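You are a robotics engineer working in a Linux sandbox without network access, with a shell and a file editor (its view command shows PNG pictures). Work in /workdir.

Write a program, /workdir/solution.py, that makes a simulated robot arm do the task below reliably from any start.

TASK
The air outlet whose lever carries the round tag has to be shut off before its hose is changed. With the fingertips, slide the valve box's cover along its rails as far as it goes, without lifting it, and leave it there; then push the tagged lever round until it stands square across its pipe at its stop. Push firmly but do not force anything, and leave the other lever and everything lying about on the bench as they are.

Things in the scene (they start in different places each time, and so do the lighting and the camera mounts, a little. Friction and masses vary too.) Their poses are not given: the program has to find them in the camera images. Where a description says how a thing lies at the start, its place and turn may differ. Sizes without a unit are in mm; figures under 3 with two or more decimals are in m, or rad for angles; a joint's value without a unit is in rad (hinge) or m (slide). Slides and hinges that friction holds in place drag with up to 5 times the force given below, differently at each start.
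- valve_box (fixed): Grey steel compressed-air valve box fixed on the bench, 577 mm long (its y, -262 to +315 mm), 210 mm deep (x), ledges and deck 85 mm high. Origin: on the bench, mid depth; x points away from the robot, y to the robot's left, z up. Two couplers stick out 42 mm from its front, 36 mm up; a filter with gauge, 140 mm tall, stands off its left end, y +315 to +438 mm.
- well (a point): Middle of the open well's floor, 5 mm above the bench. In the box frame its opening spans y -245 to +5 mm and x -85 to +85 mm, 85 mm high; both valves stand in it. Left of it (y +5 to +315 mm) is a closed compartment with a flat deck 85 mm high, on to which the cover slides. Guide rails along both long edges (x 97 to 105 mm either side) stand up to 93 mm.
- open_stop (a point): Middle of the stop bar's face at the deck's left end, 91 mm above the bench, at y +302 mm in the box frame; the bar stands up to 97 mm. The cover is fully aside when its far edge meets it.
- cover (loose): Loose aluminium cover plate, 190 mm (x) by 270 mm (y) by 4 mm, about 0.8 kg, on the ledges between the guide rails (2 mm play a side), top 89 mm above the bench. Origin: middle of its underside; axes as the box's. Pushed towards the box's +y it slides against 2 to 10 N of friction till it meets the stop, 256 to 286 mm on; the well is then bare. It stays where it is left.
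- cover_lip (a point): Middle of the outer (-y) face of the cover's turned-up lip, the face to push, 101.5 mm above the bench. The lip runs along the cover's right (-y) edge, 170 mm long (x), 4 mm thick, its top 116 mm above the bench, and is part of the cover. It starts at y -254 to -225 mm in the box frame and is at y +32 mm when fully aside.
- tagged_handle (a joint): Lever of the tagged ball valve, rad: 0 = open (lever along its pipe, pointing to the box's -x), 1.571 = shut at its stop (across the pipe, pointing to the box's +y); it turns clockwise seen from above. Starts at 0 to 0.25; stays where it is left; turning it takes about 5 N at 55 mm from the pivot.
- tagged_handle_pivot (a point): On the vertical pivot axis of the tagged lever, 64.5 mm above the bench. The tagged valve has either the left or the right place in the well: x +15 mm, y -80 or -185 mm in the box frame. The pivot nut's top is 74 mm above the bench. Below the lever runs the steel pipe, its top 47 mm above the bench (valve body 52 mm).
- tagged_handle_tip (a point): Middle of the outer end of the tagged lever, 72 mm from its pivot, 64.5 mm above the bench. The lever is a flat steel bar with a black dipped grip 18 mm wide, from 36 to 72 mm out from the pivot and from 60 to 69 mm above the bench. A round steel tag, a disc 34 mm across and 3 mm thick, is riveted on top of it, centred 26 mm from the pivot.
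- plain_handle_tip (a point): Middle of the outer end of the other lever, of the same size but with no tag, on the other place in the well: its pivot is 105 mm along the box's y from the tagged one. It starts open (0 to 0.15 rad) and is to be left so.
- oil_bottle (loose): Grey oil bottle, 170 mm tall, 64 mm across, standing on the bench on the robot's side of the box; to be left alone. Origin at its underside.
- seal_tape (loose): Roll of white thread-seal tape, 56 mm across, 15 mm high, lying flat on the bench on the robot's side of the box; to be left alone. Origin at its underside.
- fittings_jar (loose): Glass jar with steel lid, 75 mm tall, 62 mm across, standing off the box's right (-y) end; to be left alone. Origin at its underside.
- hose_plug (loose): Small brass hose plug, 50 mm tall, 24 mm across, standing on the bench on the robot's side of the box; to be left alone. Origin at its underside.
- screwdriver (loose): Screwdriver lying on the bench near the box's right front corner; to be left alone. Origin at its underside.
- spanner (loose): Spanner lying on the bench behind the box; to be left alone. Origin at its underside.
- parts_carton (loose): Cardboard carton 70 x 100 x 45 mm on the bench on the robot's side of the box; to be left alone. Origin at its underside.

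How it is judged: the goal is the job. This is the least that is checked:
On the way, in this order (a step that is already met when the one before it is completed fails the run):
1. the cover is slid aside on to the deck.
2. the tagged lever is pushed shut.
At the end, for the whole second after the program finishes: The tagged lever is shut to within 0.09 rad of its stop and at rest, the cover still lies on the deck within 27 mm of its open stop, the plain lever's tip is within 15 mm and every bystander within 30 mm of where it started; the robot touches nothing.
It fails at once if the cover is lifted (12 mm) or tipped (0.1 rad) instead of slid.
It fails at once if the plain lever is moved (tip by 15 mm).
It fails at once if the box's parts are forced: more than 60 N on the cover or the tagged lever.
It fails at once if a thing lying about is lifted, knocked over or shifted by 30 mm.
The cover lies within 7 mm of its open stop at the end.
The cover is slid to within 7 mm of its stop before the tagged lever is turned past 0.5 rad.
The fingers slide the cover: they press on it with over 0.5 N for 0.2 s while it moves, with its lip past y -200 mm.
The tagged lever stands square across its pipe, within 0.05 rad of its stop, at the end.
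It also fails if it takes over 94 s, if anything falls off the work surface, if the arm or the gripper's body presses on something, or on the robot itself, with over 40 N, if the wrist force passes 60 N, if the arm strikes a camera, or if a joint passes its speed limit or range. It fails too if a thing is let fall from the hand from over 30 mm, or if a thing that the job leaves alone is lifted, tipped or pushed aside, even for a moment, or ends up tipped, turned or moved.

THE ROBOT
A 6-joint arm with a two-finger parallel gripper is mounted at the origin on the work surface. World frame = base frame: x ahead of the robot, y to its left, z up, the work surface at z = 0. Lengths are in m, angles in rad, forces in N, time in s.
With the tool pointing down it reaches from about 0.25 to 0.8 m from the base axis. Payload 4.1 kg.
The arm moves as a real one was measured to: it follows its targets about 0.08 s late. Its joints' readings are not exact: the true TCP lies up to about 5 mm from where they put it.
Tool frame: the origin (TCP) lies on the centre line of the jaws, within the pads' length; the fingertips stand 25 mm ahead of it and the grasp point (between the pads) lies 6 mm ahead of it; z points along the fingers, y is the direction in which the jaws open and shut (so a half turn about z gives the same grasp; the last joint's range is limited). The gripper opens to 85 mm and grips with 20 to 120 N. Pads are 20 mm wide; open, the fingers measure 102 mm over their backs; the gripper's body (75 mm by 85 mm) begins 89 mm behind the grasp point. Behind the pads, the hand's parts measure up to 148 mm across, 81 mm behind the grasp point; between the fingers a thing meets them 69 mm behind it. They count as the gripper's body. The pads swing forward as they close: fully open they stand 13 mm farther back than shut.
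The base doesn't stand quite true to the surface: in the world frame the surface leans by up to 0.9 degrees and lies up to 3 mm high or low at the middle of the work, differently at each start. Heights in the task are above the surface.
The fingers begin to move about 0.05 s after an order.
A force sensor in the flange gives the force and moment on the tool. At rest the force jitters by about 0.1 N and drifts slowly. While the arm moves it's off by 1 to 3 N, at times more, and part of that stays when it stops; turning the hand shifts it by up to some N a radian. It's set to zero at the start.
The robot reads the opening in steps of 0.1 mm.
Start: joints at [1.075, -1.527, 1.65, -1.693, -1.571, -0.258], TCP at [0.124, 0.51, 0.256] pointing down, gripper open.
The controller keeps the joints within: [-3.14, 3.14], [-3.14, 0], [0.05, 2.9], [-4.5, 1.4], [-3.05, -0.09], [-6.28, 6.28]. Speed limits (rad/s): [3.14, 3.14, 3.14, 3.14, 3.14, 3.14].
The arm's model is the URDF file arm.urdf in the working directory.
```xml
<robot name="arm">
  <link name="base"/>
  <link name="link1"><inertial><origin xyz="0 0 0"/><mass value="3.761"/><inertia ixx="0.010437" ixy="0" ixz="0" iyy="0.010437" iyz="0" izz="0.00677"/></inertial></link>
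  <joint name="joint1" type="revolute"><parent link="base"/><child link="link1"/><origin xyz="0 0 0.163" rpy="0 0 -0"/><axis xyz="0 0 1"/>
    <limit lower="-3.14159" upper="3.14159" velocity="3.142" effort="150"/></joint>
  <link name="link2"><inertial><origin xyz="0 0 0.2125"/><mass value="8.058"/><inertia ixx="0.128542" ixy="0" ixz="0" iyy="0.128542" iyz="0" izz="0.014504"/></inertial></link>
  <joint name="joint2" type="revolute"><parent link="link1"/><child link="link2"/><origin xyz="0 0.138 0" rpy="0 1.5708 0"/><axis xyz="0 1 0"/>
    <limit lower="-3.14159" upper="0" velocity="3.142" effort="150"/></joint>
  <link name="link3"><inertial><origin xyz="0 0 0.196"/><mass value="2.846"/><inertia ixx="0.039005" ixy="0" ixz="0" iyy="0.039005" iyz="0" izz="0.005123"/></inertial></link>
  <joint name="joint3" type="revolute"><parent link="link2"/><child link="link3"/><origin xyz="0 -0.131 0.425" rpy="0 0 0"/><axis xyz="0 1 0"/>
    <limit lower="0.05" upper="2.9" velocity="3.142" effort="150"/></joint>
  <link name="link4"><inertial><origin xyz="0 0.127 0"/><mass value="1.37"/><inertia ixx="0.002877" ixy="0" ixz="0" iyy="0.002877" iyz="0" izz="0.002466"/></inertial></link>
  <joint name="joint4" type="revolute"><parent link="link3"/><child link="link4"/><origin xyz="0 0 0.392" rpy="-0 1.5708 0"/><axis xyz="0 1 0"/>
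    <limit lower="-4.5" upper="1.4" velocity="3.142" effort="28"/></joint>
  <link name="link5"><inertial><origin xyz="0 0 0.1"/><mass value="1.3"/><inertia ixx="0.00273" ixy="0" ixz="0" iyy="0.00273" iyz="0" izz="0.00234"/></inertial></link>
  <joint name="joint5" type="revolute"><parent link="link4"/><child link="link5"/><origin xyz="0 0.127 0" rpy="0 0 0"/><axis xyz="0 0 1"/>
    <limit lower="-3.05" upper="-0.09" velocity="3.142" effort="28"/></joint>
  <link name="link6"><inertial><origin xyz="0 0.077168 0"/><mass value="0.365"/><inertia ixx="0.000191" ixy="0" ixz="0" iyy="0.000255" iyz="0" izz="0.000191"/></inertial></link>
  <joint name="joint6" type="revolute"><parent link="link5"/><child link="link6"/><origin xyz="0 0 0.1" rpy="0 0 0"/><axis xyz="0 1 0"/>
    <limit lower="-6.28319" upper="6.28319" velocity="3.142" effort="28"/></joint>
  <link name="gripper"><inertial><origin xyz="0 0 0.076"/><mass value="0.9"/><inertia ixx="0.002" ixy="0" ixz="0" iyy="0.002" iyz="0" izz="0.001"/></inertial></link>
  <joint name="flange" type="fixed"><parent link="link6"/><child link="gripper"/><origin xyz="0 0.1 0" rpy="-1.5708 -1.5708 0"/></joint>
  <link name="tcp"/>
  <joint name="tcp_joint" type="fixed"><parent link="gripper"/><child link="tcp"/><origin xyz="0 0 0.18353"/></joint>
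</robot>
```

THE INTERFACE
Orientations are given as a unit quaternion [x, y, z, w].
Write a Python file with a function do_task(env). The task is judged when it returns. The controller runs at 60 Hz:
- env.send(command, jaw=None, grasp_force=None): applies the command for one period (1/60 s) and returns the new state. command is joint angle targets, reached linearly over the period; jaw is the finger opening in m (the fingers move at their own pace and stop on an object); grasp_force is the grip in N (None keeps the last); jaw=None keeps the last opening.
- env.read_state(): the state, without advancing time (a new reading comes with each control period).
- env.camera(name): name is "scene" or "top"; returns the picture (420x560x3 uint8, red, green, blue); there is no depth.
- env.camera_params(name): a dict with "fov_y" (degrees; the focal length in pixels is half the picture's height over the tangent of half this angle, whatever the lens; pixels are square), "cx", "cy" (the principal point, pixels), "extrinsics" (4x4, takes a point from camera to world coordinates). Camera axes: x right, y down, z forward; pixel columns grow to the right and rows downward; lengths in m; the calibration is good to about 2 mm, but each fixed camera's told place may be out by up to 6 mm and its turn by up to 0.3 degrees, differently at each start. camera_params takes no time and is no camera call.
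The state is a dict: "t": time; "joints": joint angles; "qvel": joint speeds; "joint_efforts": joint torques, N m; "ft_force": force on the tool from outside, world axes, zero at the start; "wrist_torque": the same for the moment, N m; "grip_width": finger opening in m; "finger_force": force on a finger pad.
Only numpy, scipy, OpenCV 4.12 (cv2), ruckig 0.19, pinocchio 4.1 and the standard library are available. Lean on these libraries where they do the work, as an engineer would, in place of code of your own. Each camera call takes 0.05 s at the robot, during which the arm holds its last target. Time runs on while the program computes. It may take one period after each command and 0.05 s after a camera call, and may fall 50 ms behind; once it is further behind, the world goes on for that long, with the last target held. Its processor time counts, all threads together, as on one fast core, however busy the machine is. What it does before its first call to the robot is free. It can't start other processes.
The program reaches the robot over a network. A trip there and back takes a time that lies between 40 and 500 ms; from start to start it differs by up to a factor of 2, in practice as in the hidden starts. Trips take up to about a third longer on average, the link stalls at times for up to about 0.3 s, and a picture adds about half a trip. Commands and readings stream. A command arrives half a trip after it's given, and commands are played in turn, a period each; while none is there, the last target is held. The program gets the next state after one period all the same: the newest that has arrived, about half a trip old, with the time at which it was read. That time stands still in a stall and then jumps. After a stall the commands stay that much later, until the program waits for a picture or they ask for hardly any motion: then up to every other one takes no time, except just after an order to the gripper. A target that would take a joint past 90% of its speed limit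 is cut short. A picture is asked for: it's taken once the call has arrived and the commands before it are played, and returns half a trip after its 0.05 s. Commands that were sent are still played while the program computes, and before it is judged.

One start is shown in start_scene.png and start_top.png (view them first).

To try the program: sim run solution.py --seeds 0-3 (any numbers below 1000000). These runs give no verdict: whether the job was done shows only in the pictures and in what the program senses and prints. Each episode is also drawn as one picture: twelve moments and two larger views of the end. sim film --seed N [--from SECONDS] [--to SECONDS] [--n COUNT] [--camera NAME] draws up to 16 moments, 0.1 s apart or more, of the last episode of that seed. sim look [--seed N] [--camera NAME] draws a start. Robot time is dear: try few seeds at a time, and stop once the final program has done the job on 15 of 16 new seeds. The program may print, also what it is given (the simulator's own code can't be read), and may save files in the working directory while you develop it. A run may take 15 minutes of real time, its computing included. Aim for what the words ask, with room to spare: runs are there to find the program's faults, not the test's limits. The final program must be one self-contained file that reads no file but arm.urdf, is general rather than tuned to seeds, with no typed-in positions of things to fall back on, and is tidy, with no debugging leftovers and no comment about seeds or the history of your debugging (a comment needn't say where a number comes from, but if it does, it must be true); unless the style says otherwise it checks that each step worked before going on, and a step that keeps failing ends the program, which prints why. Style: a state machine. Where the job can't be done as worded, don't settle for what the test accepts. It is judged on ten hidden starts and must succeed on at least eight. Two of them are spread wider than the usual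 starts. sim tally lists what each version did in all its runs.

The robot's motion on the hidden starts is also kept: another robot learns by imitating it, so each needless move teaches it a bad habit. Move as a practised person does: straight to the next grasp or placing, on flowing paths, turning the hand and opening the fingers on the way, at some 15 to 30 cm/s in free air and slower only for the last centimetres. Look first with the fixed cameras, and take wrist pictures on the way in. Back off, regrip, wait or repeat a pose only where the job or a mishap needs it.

View /workdir/start_scene.png

View /workdir/start_top.png

```bash
cd /workdir; ls -la; sim --help; sim run --help; sim look --help; nproc; python -V
```

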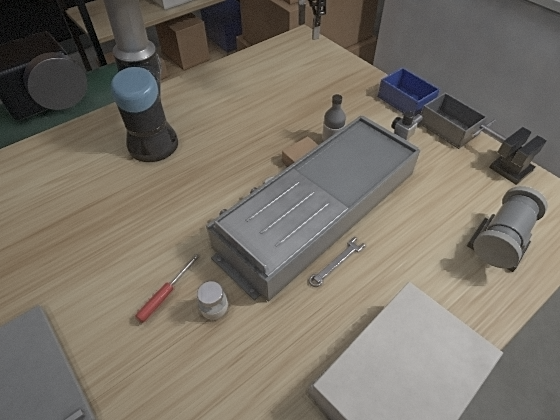

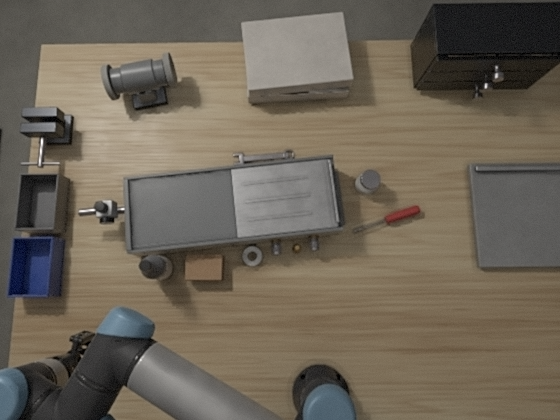

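```text
total 652
drwxr-xr-x  3 agent agent   4096 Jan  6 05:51 .
drwxr-xr-x 23 root  root    4096 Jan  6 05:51 ..
-rw-r--r--  1 agent agent   2854 Jan  1  1970 arm.urdf
drwxr-xr-x  2 agent agent   4096 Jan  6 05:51 pics
-rw-r--r--  1 agent agent 336154 Jan  1  1970 start_scene.png
-rw-r--r--  1 agent agent 310335 Jan  1  1970 start_top.png
usage: sim [-h] {run,look,film,tally} ...

positional arguments:
  {run,look,film,tally}

options:
  -h, --help            show this help message and exit
usage: sim run [-h] [--seeds SEEDS] [--film] program

positional arguments:
  program

options:
  -h, --help     show this help message and exit
  --seeds SEEDS
  --film
usage: sim look [-h] [--seed SEED] [--camera CAMERA]

options:
  -h, --help       show this help message and exit
  --seed SEED
  --camera CAMERA
4
Python 3.13.15
```

```bash
cd /workdir; for s in 1 2 3 4 5 6; do sim look --seed $s --camera top; done; sim look --seed 1; ls pics; python -c "import cv2,pinocchio,ruckig,scipy;print('ok')"; python -c "import matplotlib"; python -c "import mujoco"
```

```text
picture: /workdir/pics/look_1.png
picture: /workdir/pics/look_2.png
picture: /workdir/pics/look_3.png
picture: /workdir/pics/look_4.png
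picture: /workdir/pics/look_5.png
picture: /workdir/pics/look_6.png
picture: /workdir/pics/look_7.png
look_1.png
look_2.png
look_3.png
look_4.png
look_5.png
look_6.png
look_7.png
ok
Traceback (most recent call last):
  File "<string>", line 1, in <module>
    import matplotlib
ModuleNotFoundError: No module named 'matplotlib'
```

```bash
cd /workdir; python -c "
import cv2,numpy as np
ims=[cv2.imread(f'pics/look_{i}.png') for i in range(1,8)]
print([i.shape for i in ims])
cv2.imwrite('m.png',np.vstack([np.hstack(ims[:3]),np.hstack(ims[3:6])]))
"
```

View /workdir/m.png

```text
[(420, 560, 3), (420, 560, 3), (420, 560, 3), (420, 560, 3), (420, 560, 3), (420, 560, 3), (420, 560, 3)]
```

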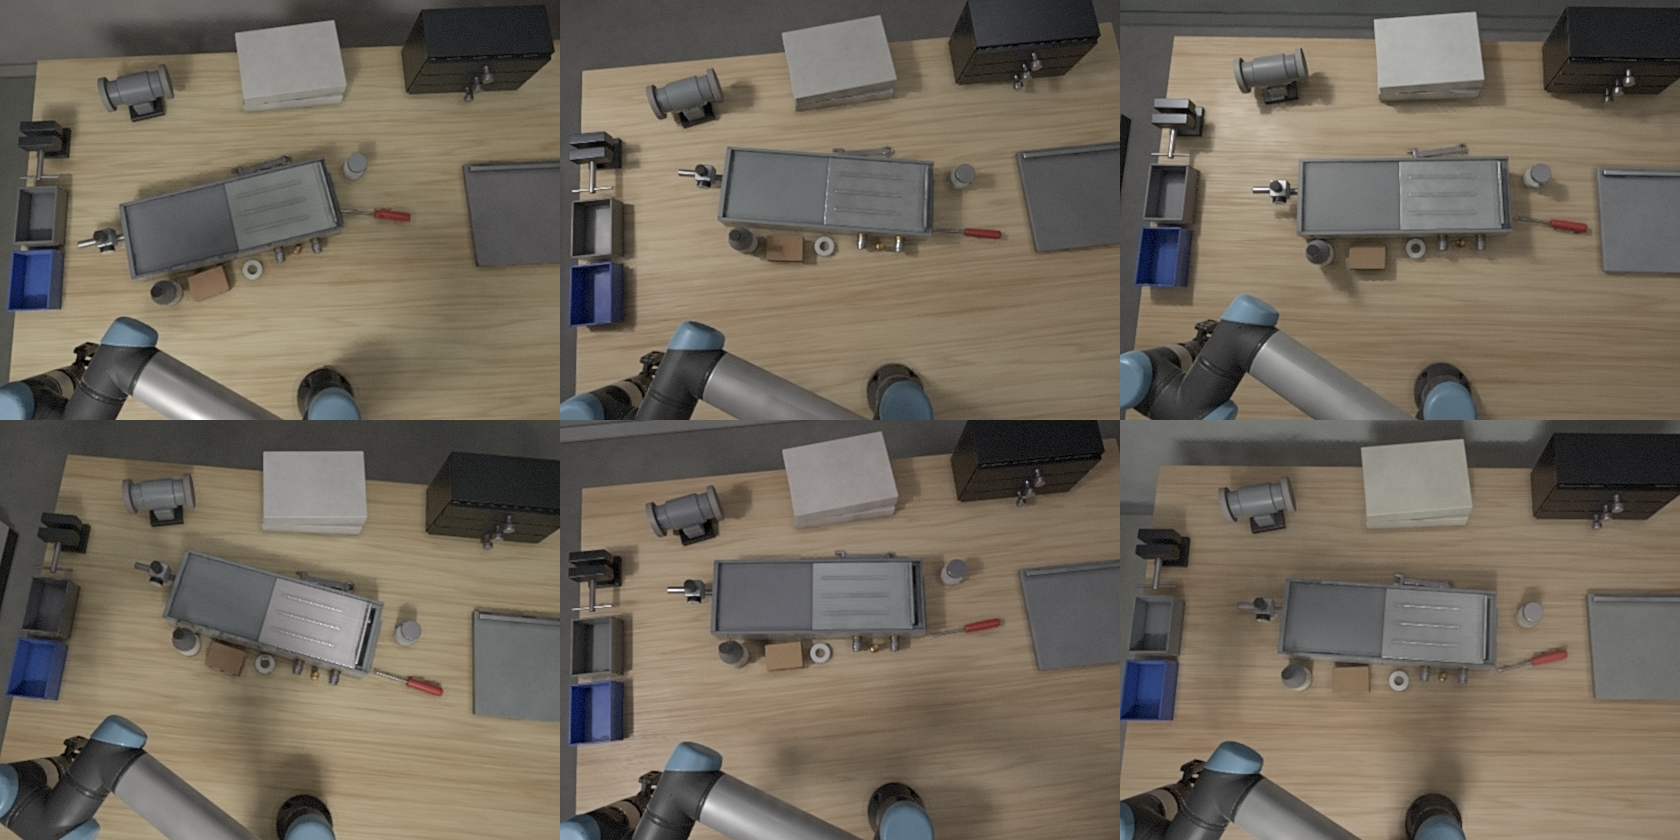

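```bash
cd /workdir; mkdir -p data; cat > grab.py <<'E'
import numpy as np, pickle, time, os
def do_task(env):
    d={}
    s=env.read_state(); print(s)
    for n in ('top','scene'):
        d[n]=env.camera(n); d[n+'_p']=env.camera_params(n); print(env.read_state()['t'])
    print(d['top_p'],d['scene_p'])
    k=len(os.listdir('data'))
    pickle.dump(d,open(f'data/g{time.time():.3f}.pkl','wb'))
E
time sim run grab.py --seeds 0-7; ls data
```

```text
seed 0: ran (2.46 s)
  peaks (forces smoothed over 0.04 s; joint_speed as a share of its limit): {'wrist_N': 0.03, 'joint_speed': 0.0}
  printed:
    {'t': 0.0, 'joints': array([ 1.0749  , -1.527096,  1.649604, -1.6932  , -1.5708  , -0.258108]), 'qvel': array([ 0.00121891, -0.00061525, -0.00252211, -0.00070381, -0.00163881,
           -0.00015371]), 'joint_efforts': array([ 1.41403829e-02, -2.53221745e+01, -2.29076816e+01, -2.51051284e+00,
            1.11077139e-03,  5.37533855e-03]), 'ft_force': array([0., 0., 0.]), 'wrist_torque': array([-4.69020839e-05, -6.59927304e-04,  3.99196889e-04]), 'finger_force': 0.0, 'grip_width': 0.08544500000000001}
    0.3833
    0.9917
    {'fov_y': 52.2315775745384, 'cx': 273.89110351868493, 'cy': 206.04689465663714, 'extrinsics': array([[-0.02548127, -0.97774762,  0.20823137,  0.2711202 ],
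           [-0.99961978,  0.02711628,  0.00500066,  0.10180147],
           [-0.01053584, -0.20802477, -0.97806681,  1.206242  ],
           [ 0.        ,  0.        ,  0.        ,  1.        ]])} {'fov_y': 53.51790816257621, 'cx': 287.6819963393637, 'cy': 208.65411421831934, 'extrinsics': array([[ 0.63985631,  0.6064037 , -0.47207886,  0.98950272],
           [ 0.76845065, -0.49830214,  0.40147051, -0.29692999],
           [ 0.00821529, -0.61965274, -0.78483309,  0.90420707],
           [ 0.        ,  0.        ,  0.        ,  1.        ]])}
seed 1: ran (2.18 s)
  peaks (forces smoothed over 0.04 s; joint_speed as a share of its limit): {'wrist_N': 0.03, 'joint_speed': 0.0}
  printed:
    {'t': 0.0, 'joints': array([ 1.0749  , -1.527096,  1.649604, -1.6932  , -1.5708  , -0.258096]), 'qvel': array([-0.00036883,  0.00055441, -0.00227064,  0.00042588,  0.00195178,
            0.00173552]), 'joint_efforts': array([-3.68491179e-01, -2.47757204e+01, -2.29592036e+01, -2.53161934e+00,
            5.21313685e-03,  1.25237928e-02]), 'ft_force': array([0., 0., 0.]), 'wrist_torque': array([0.00764893, 0.00509899, 0.0028822 ]), 'finger_force': 0.0, 'grip_width': 0.08544500000000001}
    0.2833
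    0.75
    {'fov_y': 52.2315775745384, 'cx': 273.89110351868493, 'cy': 206.04689465663714, 'extrinsics': array([[-0.04044934, -0.97831211,  0.20314839,  0.2676565 ],
           [-0.99915664,  0.0410404 , -0.00130401,  0.12313524],
           [-0.00706156, -0.20302981, -0.97914709,  1.2281984 ],
           [ 0.        ,  0.        ,  0.        ,  1.        ]])} {'fov_y': 53.51790816257621, 'cx': 287.6819963393637, 'cy': 208.65411421831934, 'extrinsics': array([[ 0.66095398,  0.56890582, -0.48937307,  1.00320606],
           [ 0.75041751, -0.5042513 ,  0.42732211, -0.31232625],
           [-0.00366097, -0.64967437, -0.76020379,  0.8623492 ],
           [ 0.        ,  0.        ,  0.        ,  1.        ]])}
seed 2: ran (2.12 s)
  peaks (forces smoothed over 0.04 s; joint_speed as a share of its limit): {'wrist_N': 0.02, 'joint_speed': 0.0}
  printed:
    {'t': 0.0, 'joints': array([ 1.0749  , -1.527096,  1.649604, -1.6932  , -1.5708  , -0.258096]), 'qvel': array([-0.00069977, -0.000935  ,  0.00126908,  0.00091368,  0.00103064,
           -0.00181805]), 'joint_efforts': array([ 1.05363940e-01, -2.54816399e+01, -2.28941116e+01, -2.50527879e+00,
            5.05221550e-03, -9.81796154e-03]), 'ft_force': array([0., 0., 0.]), 'wrist_torque': array([-0.00011742,  0.00111122,  0.00083797]), 'finger_force': 0.0, 'grip_width': 0.08544500000000001}
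    0.2917
    0.7
    {'fov_y': 52.2315775745384, 'cx': 273.89110351868493, 'cy': 206.04689465663714, 'extrinsics': array([[-0.10681776, -0.97107341,  0.21355653,  0.26043035],
           [-0.99424621,  0.10605559, -0.01505639,  0.12578337],
           [-0.00802801, -0.21393606, -0.97681468,  1.23110482],
           [ 0.        ,  0.        ,  0.        ,  1.        ]])} {'fov_y': 53.51790816257621, 'cx': 287.6819963393637, 'cy': 208.65411421831934, 'extrinsics': array([[ 0.63339156,  0.60585175, -0.48141333,  1.00562324],
           [ 0.77380903, -0.50062027,  0.38807077, -0.29106627],
           [-0.00589192, -0.61832273, -0.78590221,  0.88645741],
           [ 0.        ,  0.        ,  0.        ,  1.        ]])}
seed 3: ran (2.21 s)
  peaks (forces smoothed over 0.04 s; joint_speed as a share of its limit): {'wrist_N': 0.02, 'joint_speed': 0.0}
  printed:
    {'t': 0.0, 'joints': array([ 1.0749  , -1.527096,  1.649604, -1.6932  , -1.5708  , -0.258096]), 'qvel': array([-0.00158456,  0.00119709,  0.00014382,  0.00161534, -0.00071443,
           -0.00112215]), 'joint_efforts': array([ 4.45223556e-01, -2.55192740e+01, -2.28931307e+01, -2.48901326e+00,
            3.44822706e-02, -1.95119972e-03]), 'ft_force': array([0., 0., 0.]), 'wrist_torque': array([-0.00602158,  0.00094315,  0.0045904 ]), 'finger_force': 0.0, 'grip_width': 0.08544500000000001}
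    0.3083
    0.75
    {'fov_y': 52.2315775745384, 'cx': 273.89110351868493, 'cy': 206.04689465663714, 'extrinsics': array([[ 0.02316158, -0.98020444,  0.19662859,  0.25947947],
           [-0.99968164, -0.02073922,  0.01436989,  0.11729998],
           [-0.01000751, -0.19689882, -0.98037274,  1.22506609],
           [ 0.        ,  0.        ,  0.        ,  1.        ]])} {'fov_y': 53.51790816257621, 'cx': 287.6819963393637, 'cy': 208.65411421831934, 'extrinsics': array([[ 0.637155  ,  0.613277  , -0.4668242 ,  0.99448867],
           [ 0.77068781, -0.50020333,  0.39476186, -0.30250843],
           [ 0.00859135, -0.61130021, -0.79135216,  0.89542112],
           [ 0.        ,  0.        ,  0.        ,  1.        ]])}
seed 4: ran (2.29 s)
  peaks (forces smoothed over 0.04 s; joint_speed as a share of its limit): {'wrist_N': 0.03, 'joint_speed': 0.0}
  printed:
    {'t': 0.0, 'joints': array([ 1.0749  , -1.527096,  1.649604, -1.6932  , -1.5708  , -0.258096]), 'qvel': array([-0.00030898,  0.00049772, -0.00071452, -0.00080095, -0.00129656,
            0.000468  ]), 'joint_efforts': array([-2.69421581e-01, -2.48028626e+01, -2.29705763e+01, -2.52862594e+00,
           -1.34565224e-02, -7.35293506e-03]), 'ft_force': array([0., 0., 0.]), 'wrist_torque': array([ 0.00106818, -0.00199785,  0.00934898]), 'finger_force': 0.0, 'grip_width': 0.08544500000000001}
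    0.375
    0.8333
    {'fov_y': 52.2315775745384, 'cx': 273.89110351868493, 'cy': 206.04689465663714, 'extrinsics': array([[ 0.08836784, -0.97379301,  0.20956692,  0.2657968 ],
           [-0.99608142, -0.08714877,  0.01506301,  0.11305221],
           [ 0.00359525, -0.2100768 , -0.97767828,  1.23153383],
           [ 0.        ,  0.        ,  0.        ,  1.        ]])} {'fov_y': 53.51790816257621, 'cx': 287.6819963393637, 'cy': 208.65411421831934, 'extrinsics': array([[ 0.62901856,  0.58879896, -0.50759377,  1.01232891],
           [ 0.77717978, -0.49148649,  0.39297916, -0.27129665],
           [-0.01808976, -0.6416828 , -0.76675677,  0.89178591],
           [ 0.        ,  0.        ,  0.        ,  1.        ]])}
seed 5: ran (2.46 s)
  peaks (forces smoothed over 0.04 s; joint_speed as a share of its limit): {'wrist_N': 0.02, 'joint_speed': 0.0}
  printed:
    {'t': 0.0, 'joints': array([ 1.0749  , -1.527096,  1.649604, -1.6932  , -1.5708  , -0.258108]), 'qvel': array([ 7.24559940e-04,  2.58754006e-03, -1.19969495e-03, -2.17439887e-03,
            6.74567179e-04, -6.96272803e-05]), 'joint_efforts': array([ 2.32682494e-02, -2.55480755e+01, -2.29055344e+01, -2.49251342e+00,
           -1.69532517e-02,  6.28351114e-03]), 'ft_force': array([0., 0., 0.]), 'wrist_torque': array([-0.00899737, -0.00316448, -0.0007676 ]), 'finger_force': 0.0, 'grip_width': 0.08544500000000001}
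    0.4583
    0.9917
    {'fov_y': 52.2315775745384, 'cx': 273.89110351868493, 'cy': 206.04689465663714, 'extrinsics': array([[-0.10719023, -0.97316954,  0.20359594,  0.26451917],
           [-0.99411309,  0.10815824, -0.0063995 ,  0.11771444],
           [-0.01579277, -0.20308335, -0.97903409,  1.21435226],
           [ 0.        ,  0.        ,  0.        ,  1.        ]])} {'fov_y': 53.51790816257621, 'cx': 287.6819963393637, 'cy': 208.65411421831934, 'extrinsics': array([[ 0.64503419,  0.602484  , -0.47004673,  0.99594724],
           [ 0.76388545, -0.49209017,  0.41752399, -0.3137502 ],
           [ 0.02024615, -0.62837911, -0.77764374,  0.88596201],
           [ 0.        ,  0.        ,  0.        ,  1.        ]])}
seed 6: ran (2.14 s)
  peaks (forces smoothed over 0.04 s; joint_speed as a share of its limit): {'wrist_N': 0.02, 'joint_speed': 0.0}
  printed:
    {'t': 0.0, 'joints': array([ 1.0749  , -1.527096,  1.649604, -1.6932  , -1.5708  , -0.258096]), 'qvel': array([-0.00084675,  0.00194971,  0.00079335, -0.00176165, -0.00020567,
            0.0006996 ]), 'joint_efforts': array([-3.16776170e-01, -2.49555488e+01, -2.29513283e+01, -2.50949552e+00,
            4.38091373e-03,  6.02026866e-03]), 'ft_force': array([0., 0., 0.]), 'wrist_torque': array([ 0.00111285, -0.00602118,  0.00415183]), 'finger_force': 0.0, 'grip_width': 0.08544500000000001}
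    0.3083
    0.7167
    {'fov_y': 52.2315775745384, 'cx': 273.89110351868493, 'cy': 206.04689465663714, 'extrinsics': array([[ 1.03380780e-02, -9.83236394e-01,  1.82042075e-01,
             3.04097762e-01],
           [-9.99945919e-01, -9.95914791e-03,  2.99558342e-03,
             1.04236470e-01],
           [-1.13238269e-03, -1.82063199e-01, -9.83286179e-01,
             1.22196605e+00],
           [ 0.00000000e+00,  0.00000000e+00,  0.00000000e+00,
             1.00000000e+00]])} {'fov_y': 53.51790816257621, 'cx': 287.6819963393637, 'cy': 208.65411421831934, 'extrinsics': array([[ 6.53621875e-01,  5.85407213e-01, -4.79663256e-01,
             1.00079094e+00],
           [ 7.56821031e-01, -5.06092071e-01,  4.13633586e-01,
            -2.99234371e-01],
           [-6.09685622e-04, -6.33379200e-01, -7.73841339e-01,
             8.94153923e-01],
           [ 0.00000000e+00,  0.00000000e+00,  0.00000000e+00,
             1.00000000e+00]])}
seed 7: ran (2.18 s)
  peaks (forces smoothed over 0.04 s; joint_speed as a share of its limit): {'wrist_N': 0.02, 'joint_speed': 0.0}
  printed:
    {'t': 0.0, 'joints': array([ 1.0749  , -1.527096,  1.649604, -1.6932  , -1.5708  , -0.258108]), 'qvel': array([-8.47449261e-04,  9.27009749e-05,  2.13171289e-04,  9.53565524e-05,
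            2.01884932e-03, -1.42673812e-03]), 'joint_efforts': array([ 2.37590616e-01, -2.56248350e+01, -2.28888220e+01, -2.46815878e+00,
           -2.21155782e-04, -1.86829378e-02]), 'ft_force': array([0., 0., 0.]), 'wrist_torque': array([ 0.00709551, -0.0024732 , -0.00655131]), 'finger_force': 0.0, 'grip_width': 0.08544500000000001}
    0.3
    0.7583
    {'fov_y': 52.2315775745384, 'cx': 273.89110351868493, 'cy': 206.04689465663714, 'extrinsics': array([[ 0.10710531, -0.96763742,  0.22848691,  0.24301996],
           [-0.99423698, -0.10317114,  0.02912991,  0.09855821],
           [-0.00461394, -0.2302901 , -0.97311108,  1.20754044],
           [ 0.        ,  0.        ,  0.        ,  1.        ]])} {'fov_y': 53.51790816257621, 'cx': 287.6819963393637, 'cy': 208.65411421831934, 'extrinsics': array([[ 0.67457035,  0.5718035 , -0.46689999,  0.97548735],
           [ 0.73819082, -0.52712039,  0.42097316, -0.31538306],
           [-0.00539857, -0.6286373 , -0.77767988,  0.86674898],
           [ 0.        ,  0.        ,  0.        ,  1.        ]])}
8 run
g1799214761.614.pkl
g1799214762.309.pkl
g1799214762.459.pkl
g1799214764.497.pkl
g1799214768.942.pkl
g1799214770.107.pkl
g1799214770.359.pkl
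g1799214772.539.pkl

real	0m18.772s
user	0m0.071s
sys	0m0.018s
```

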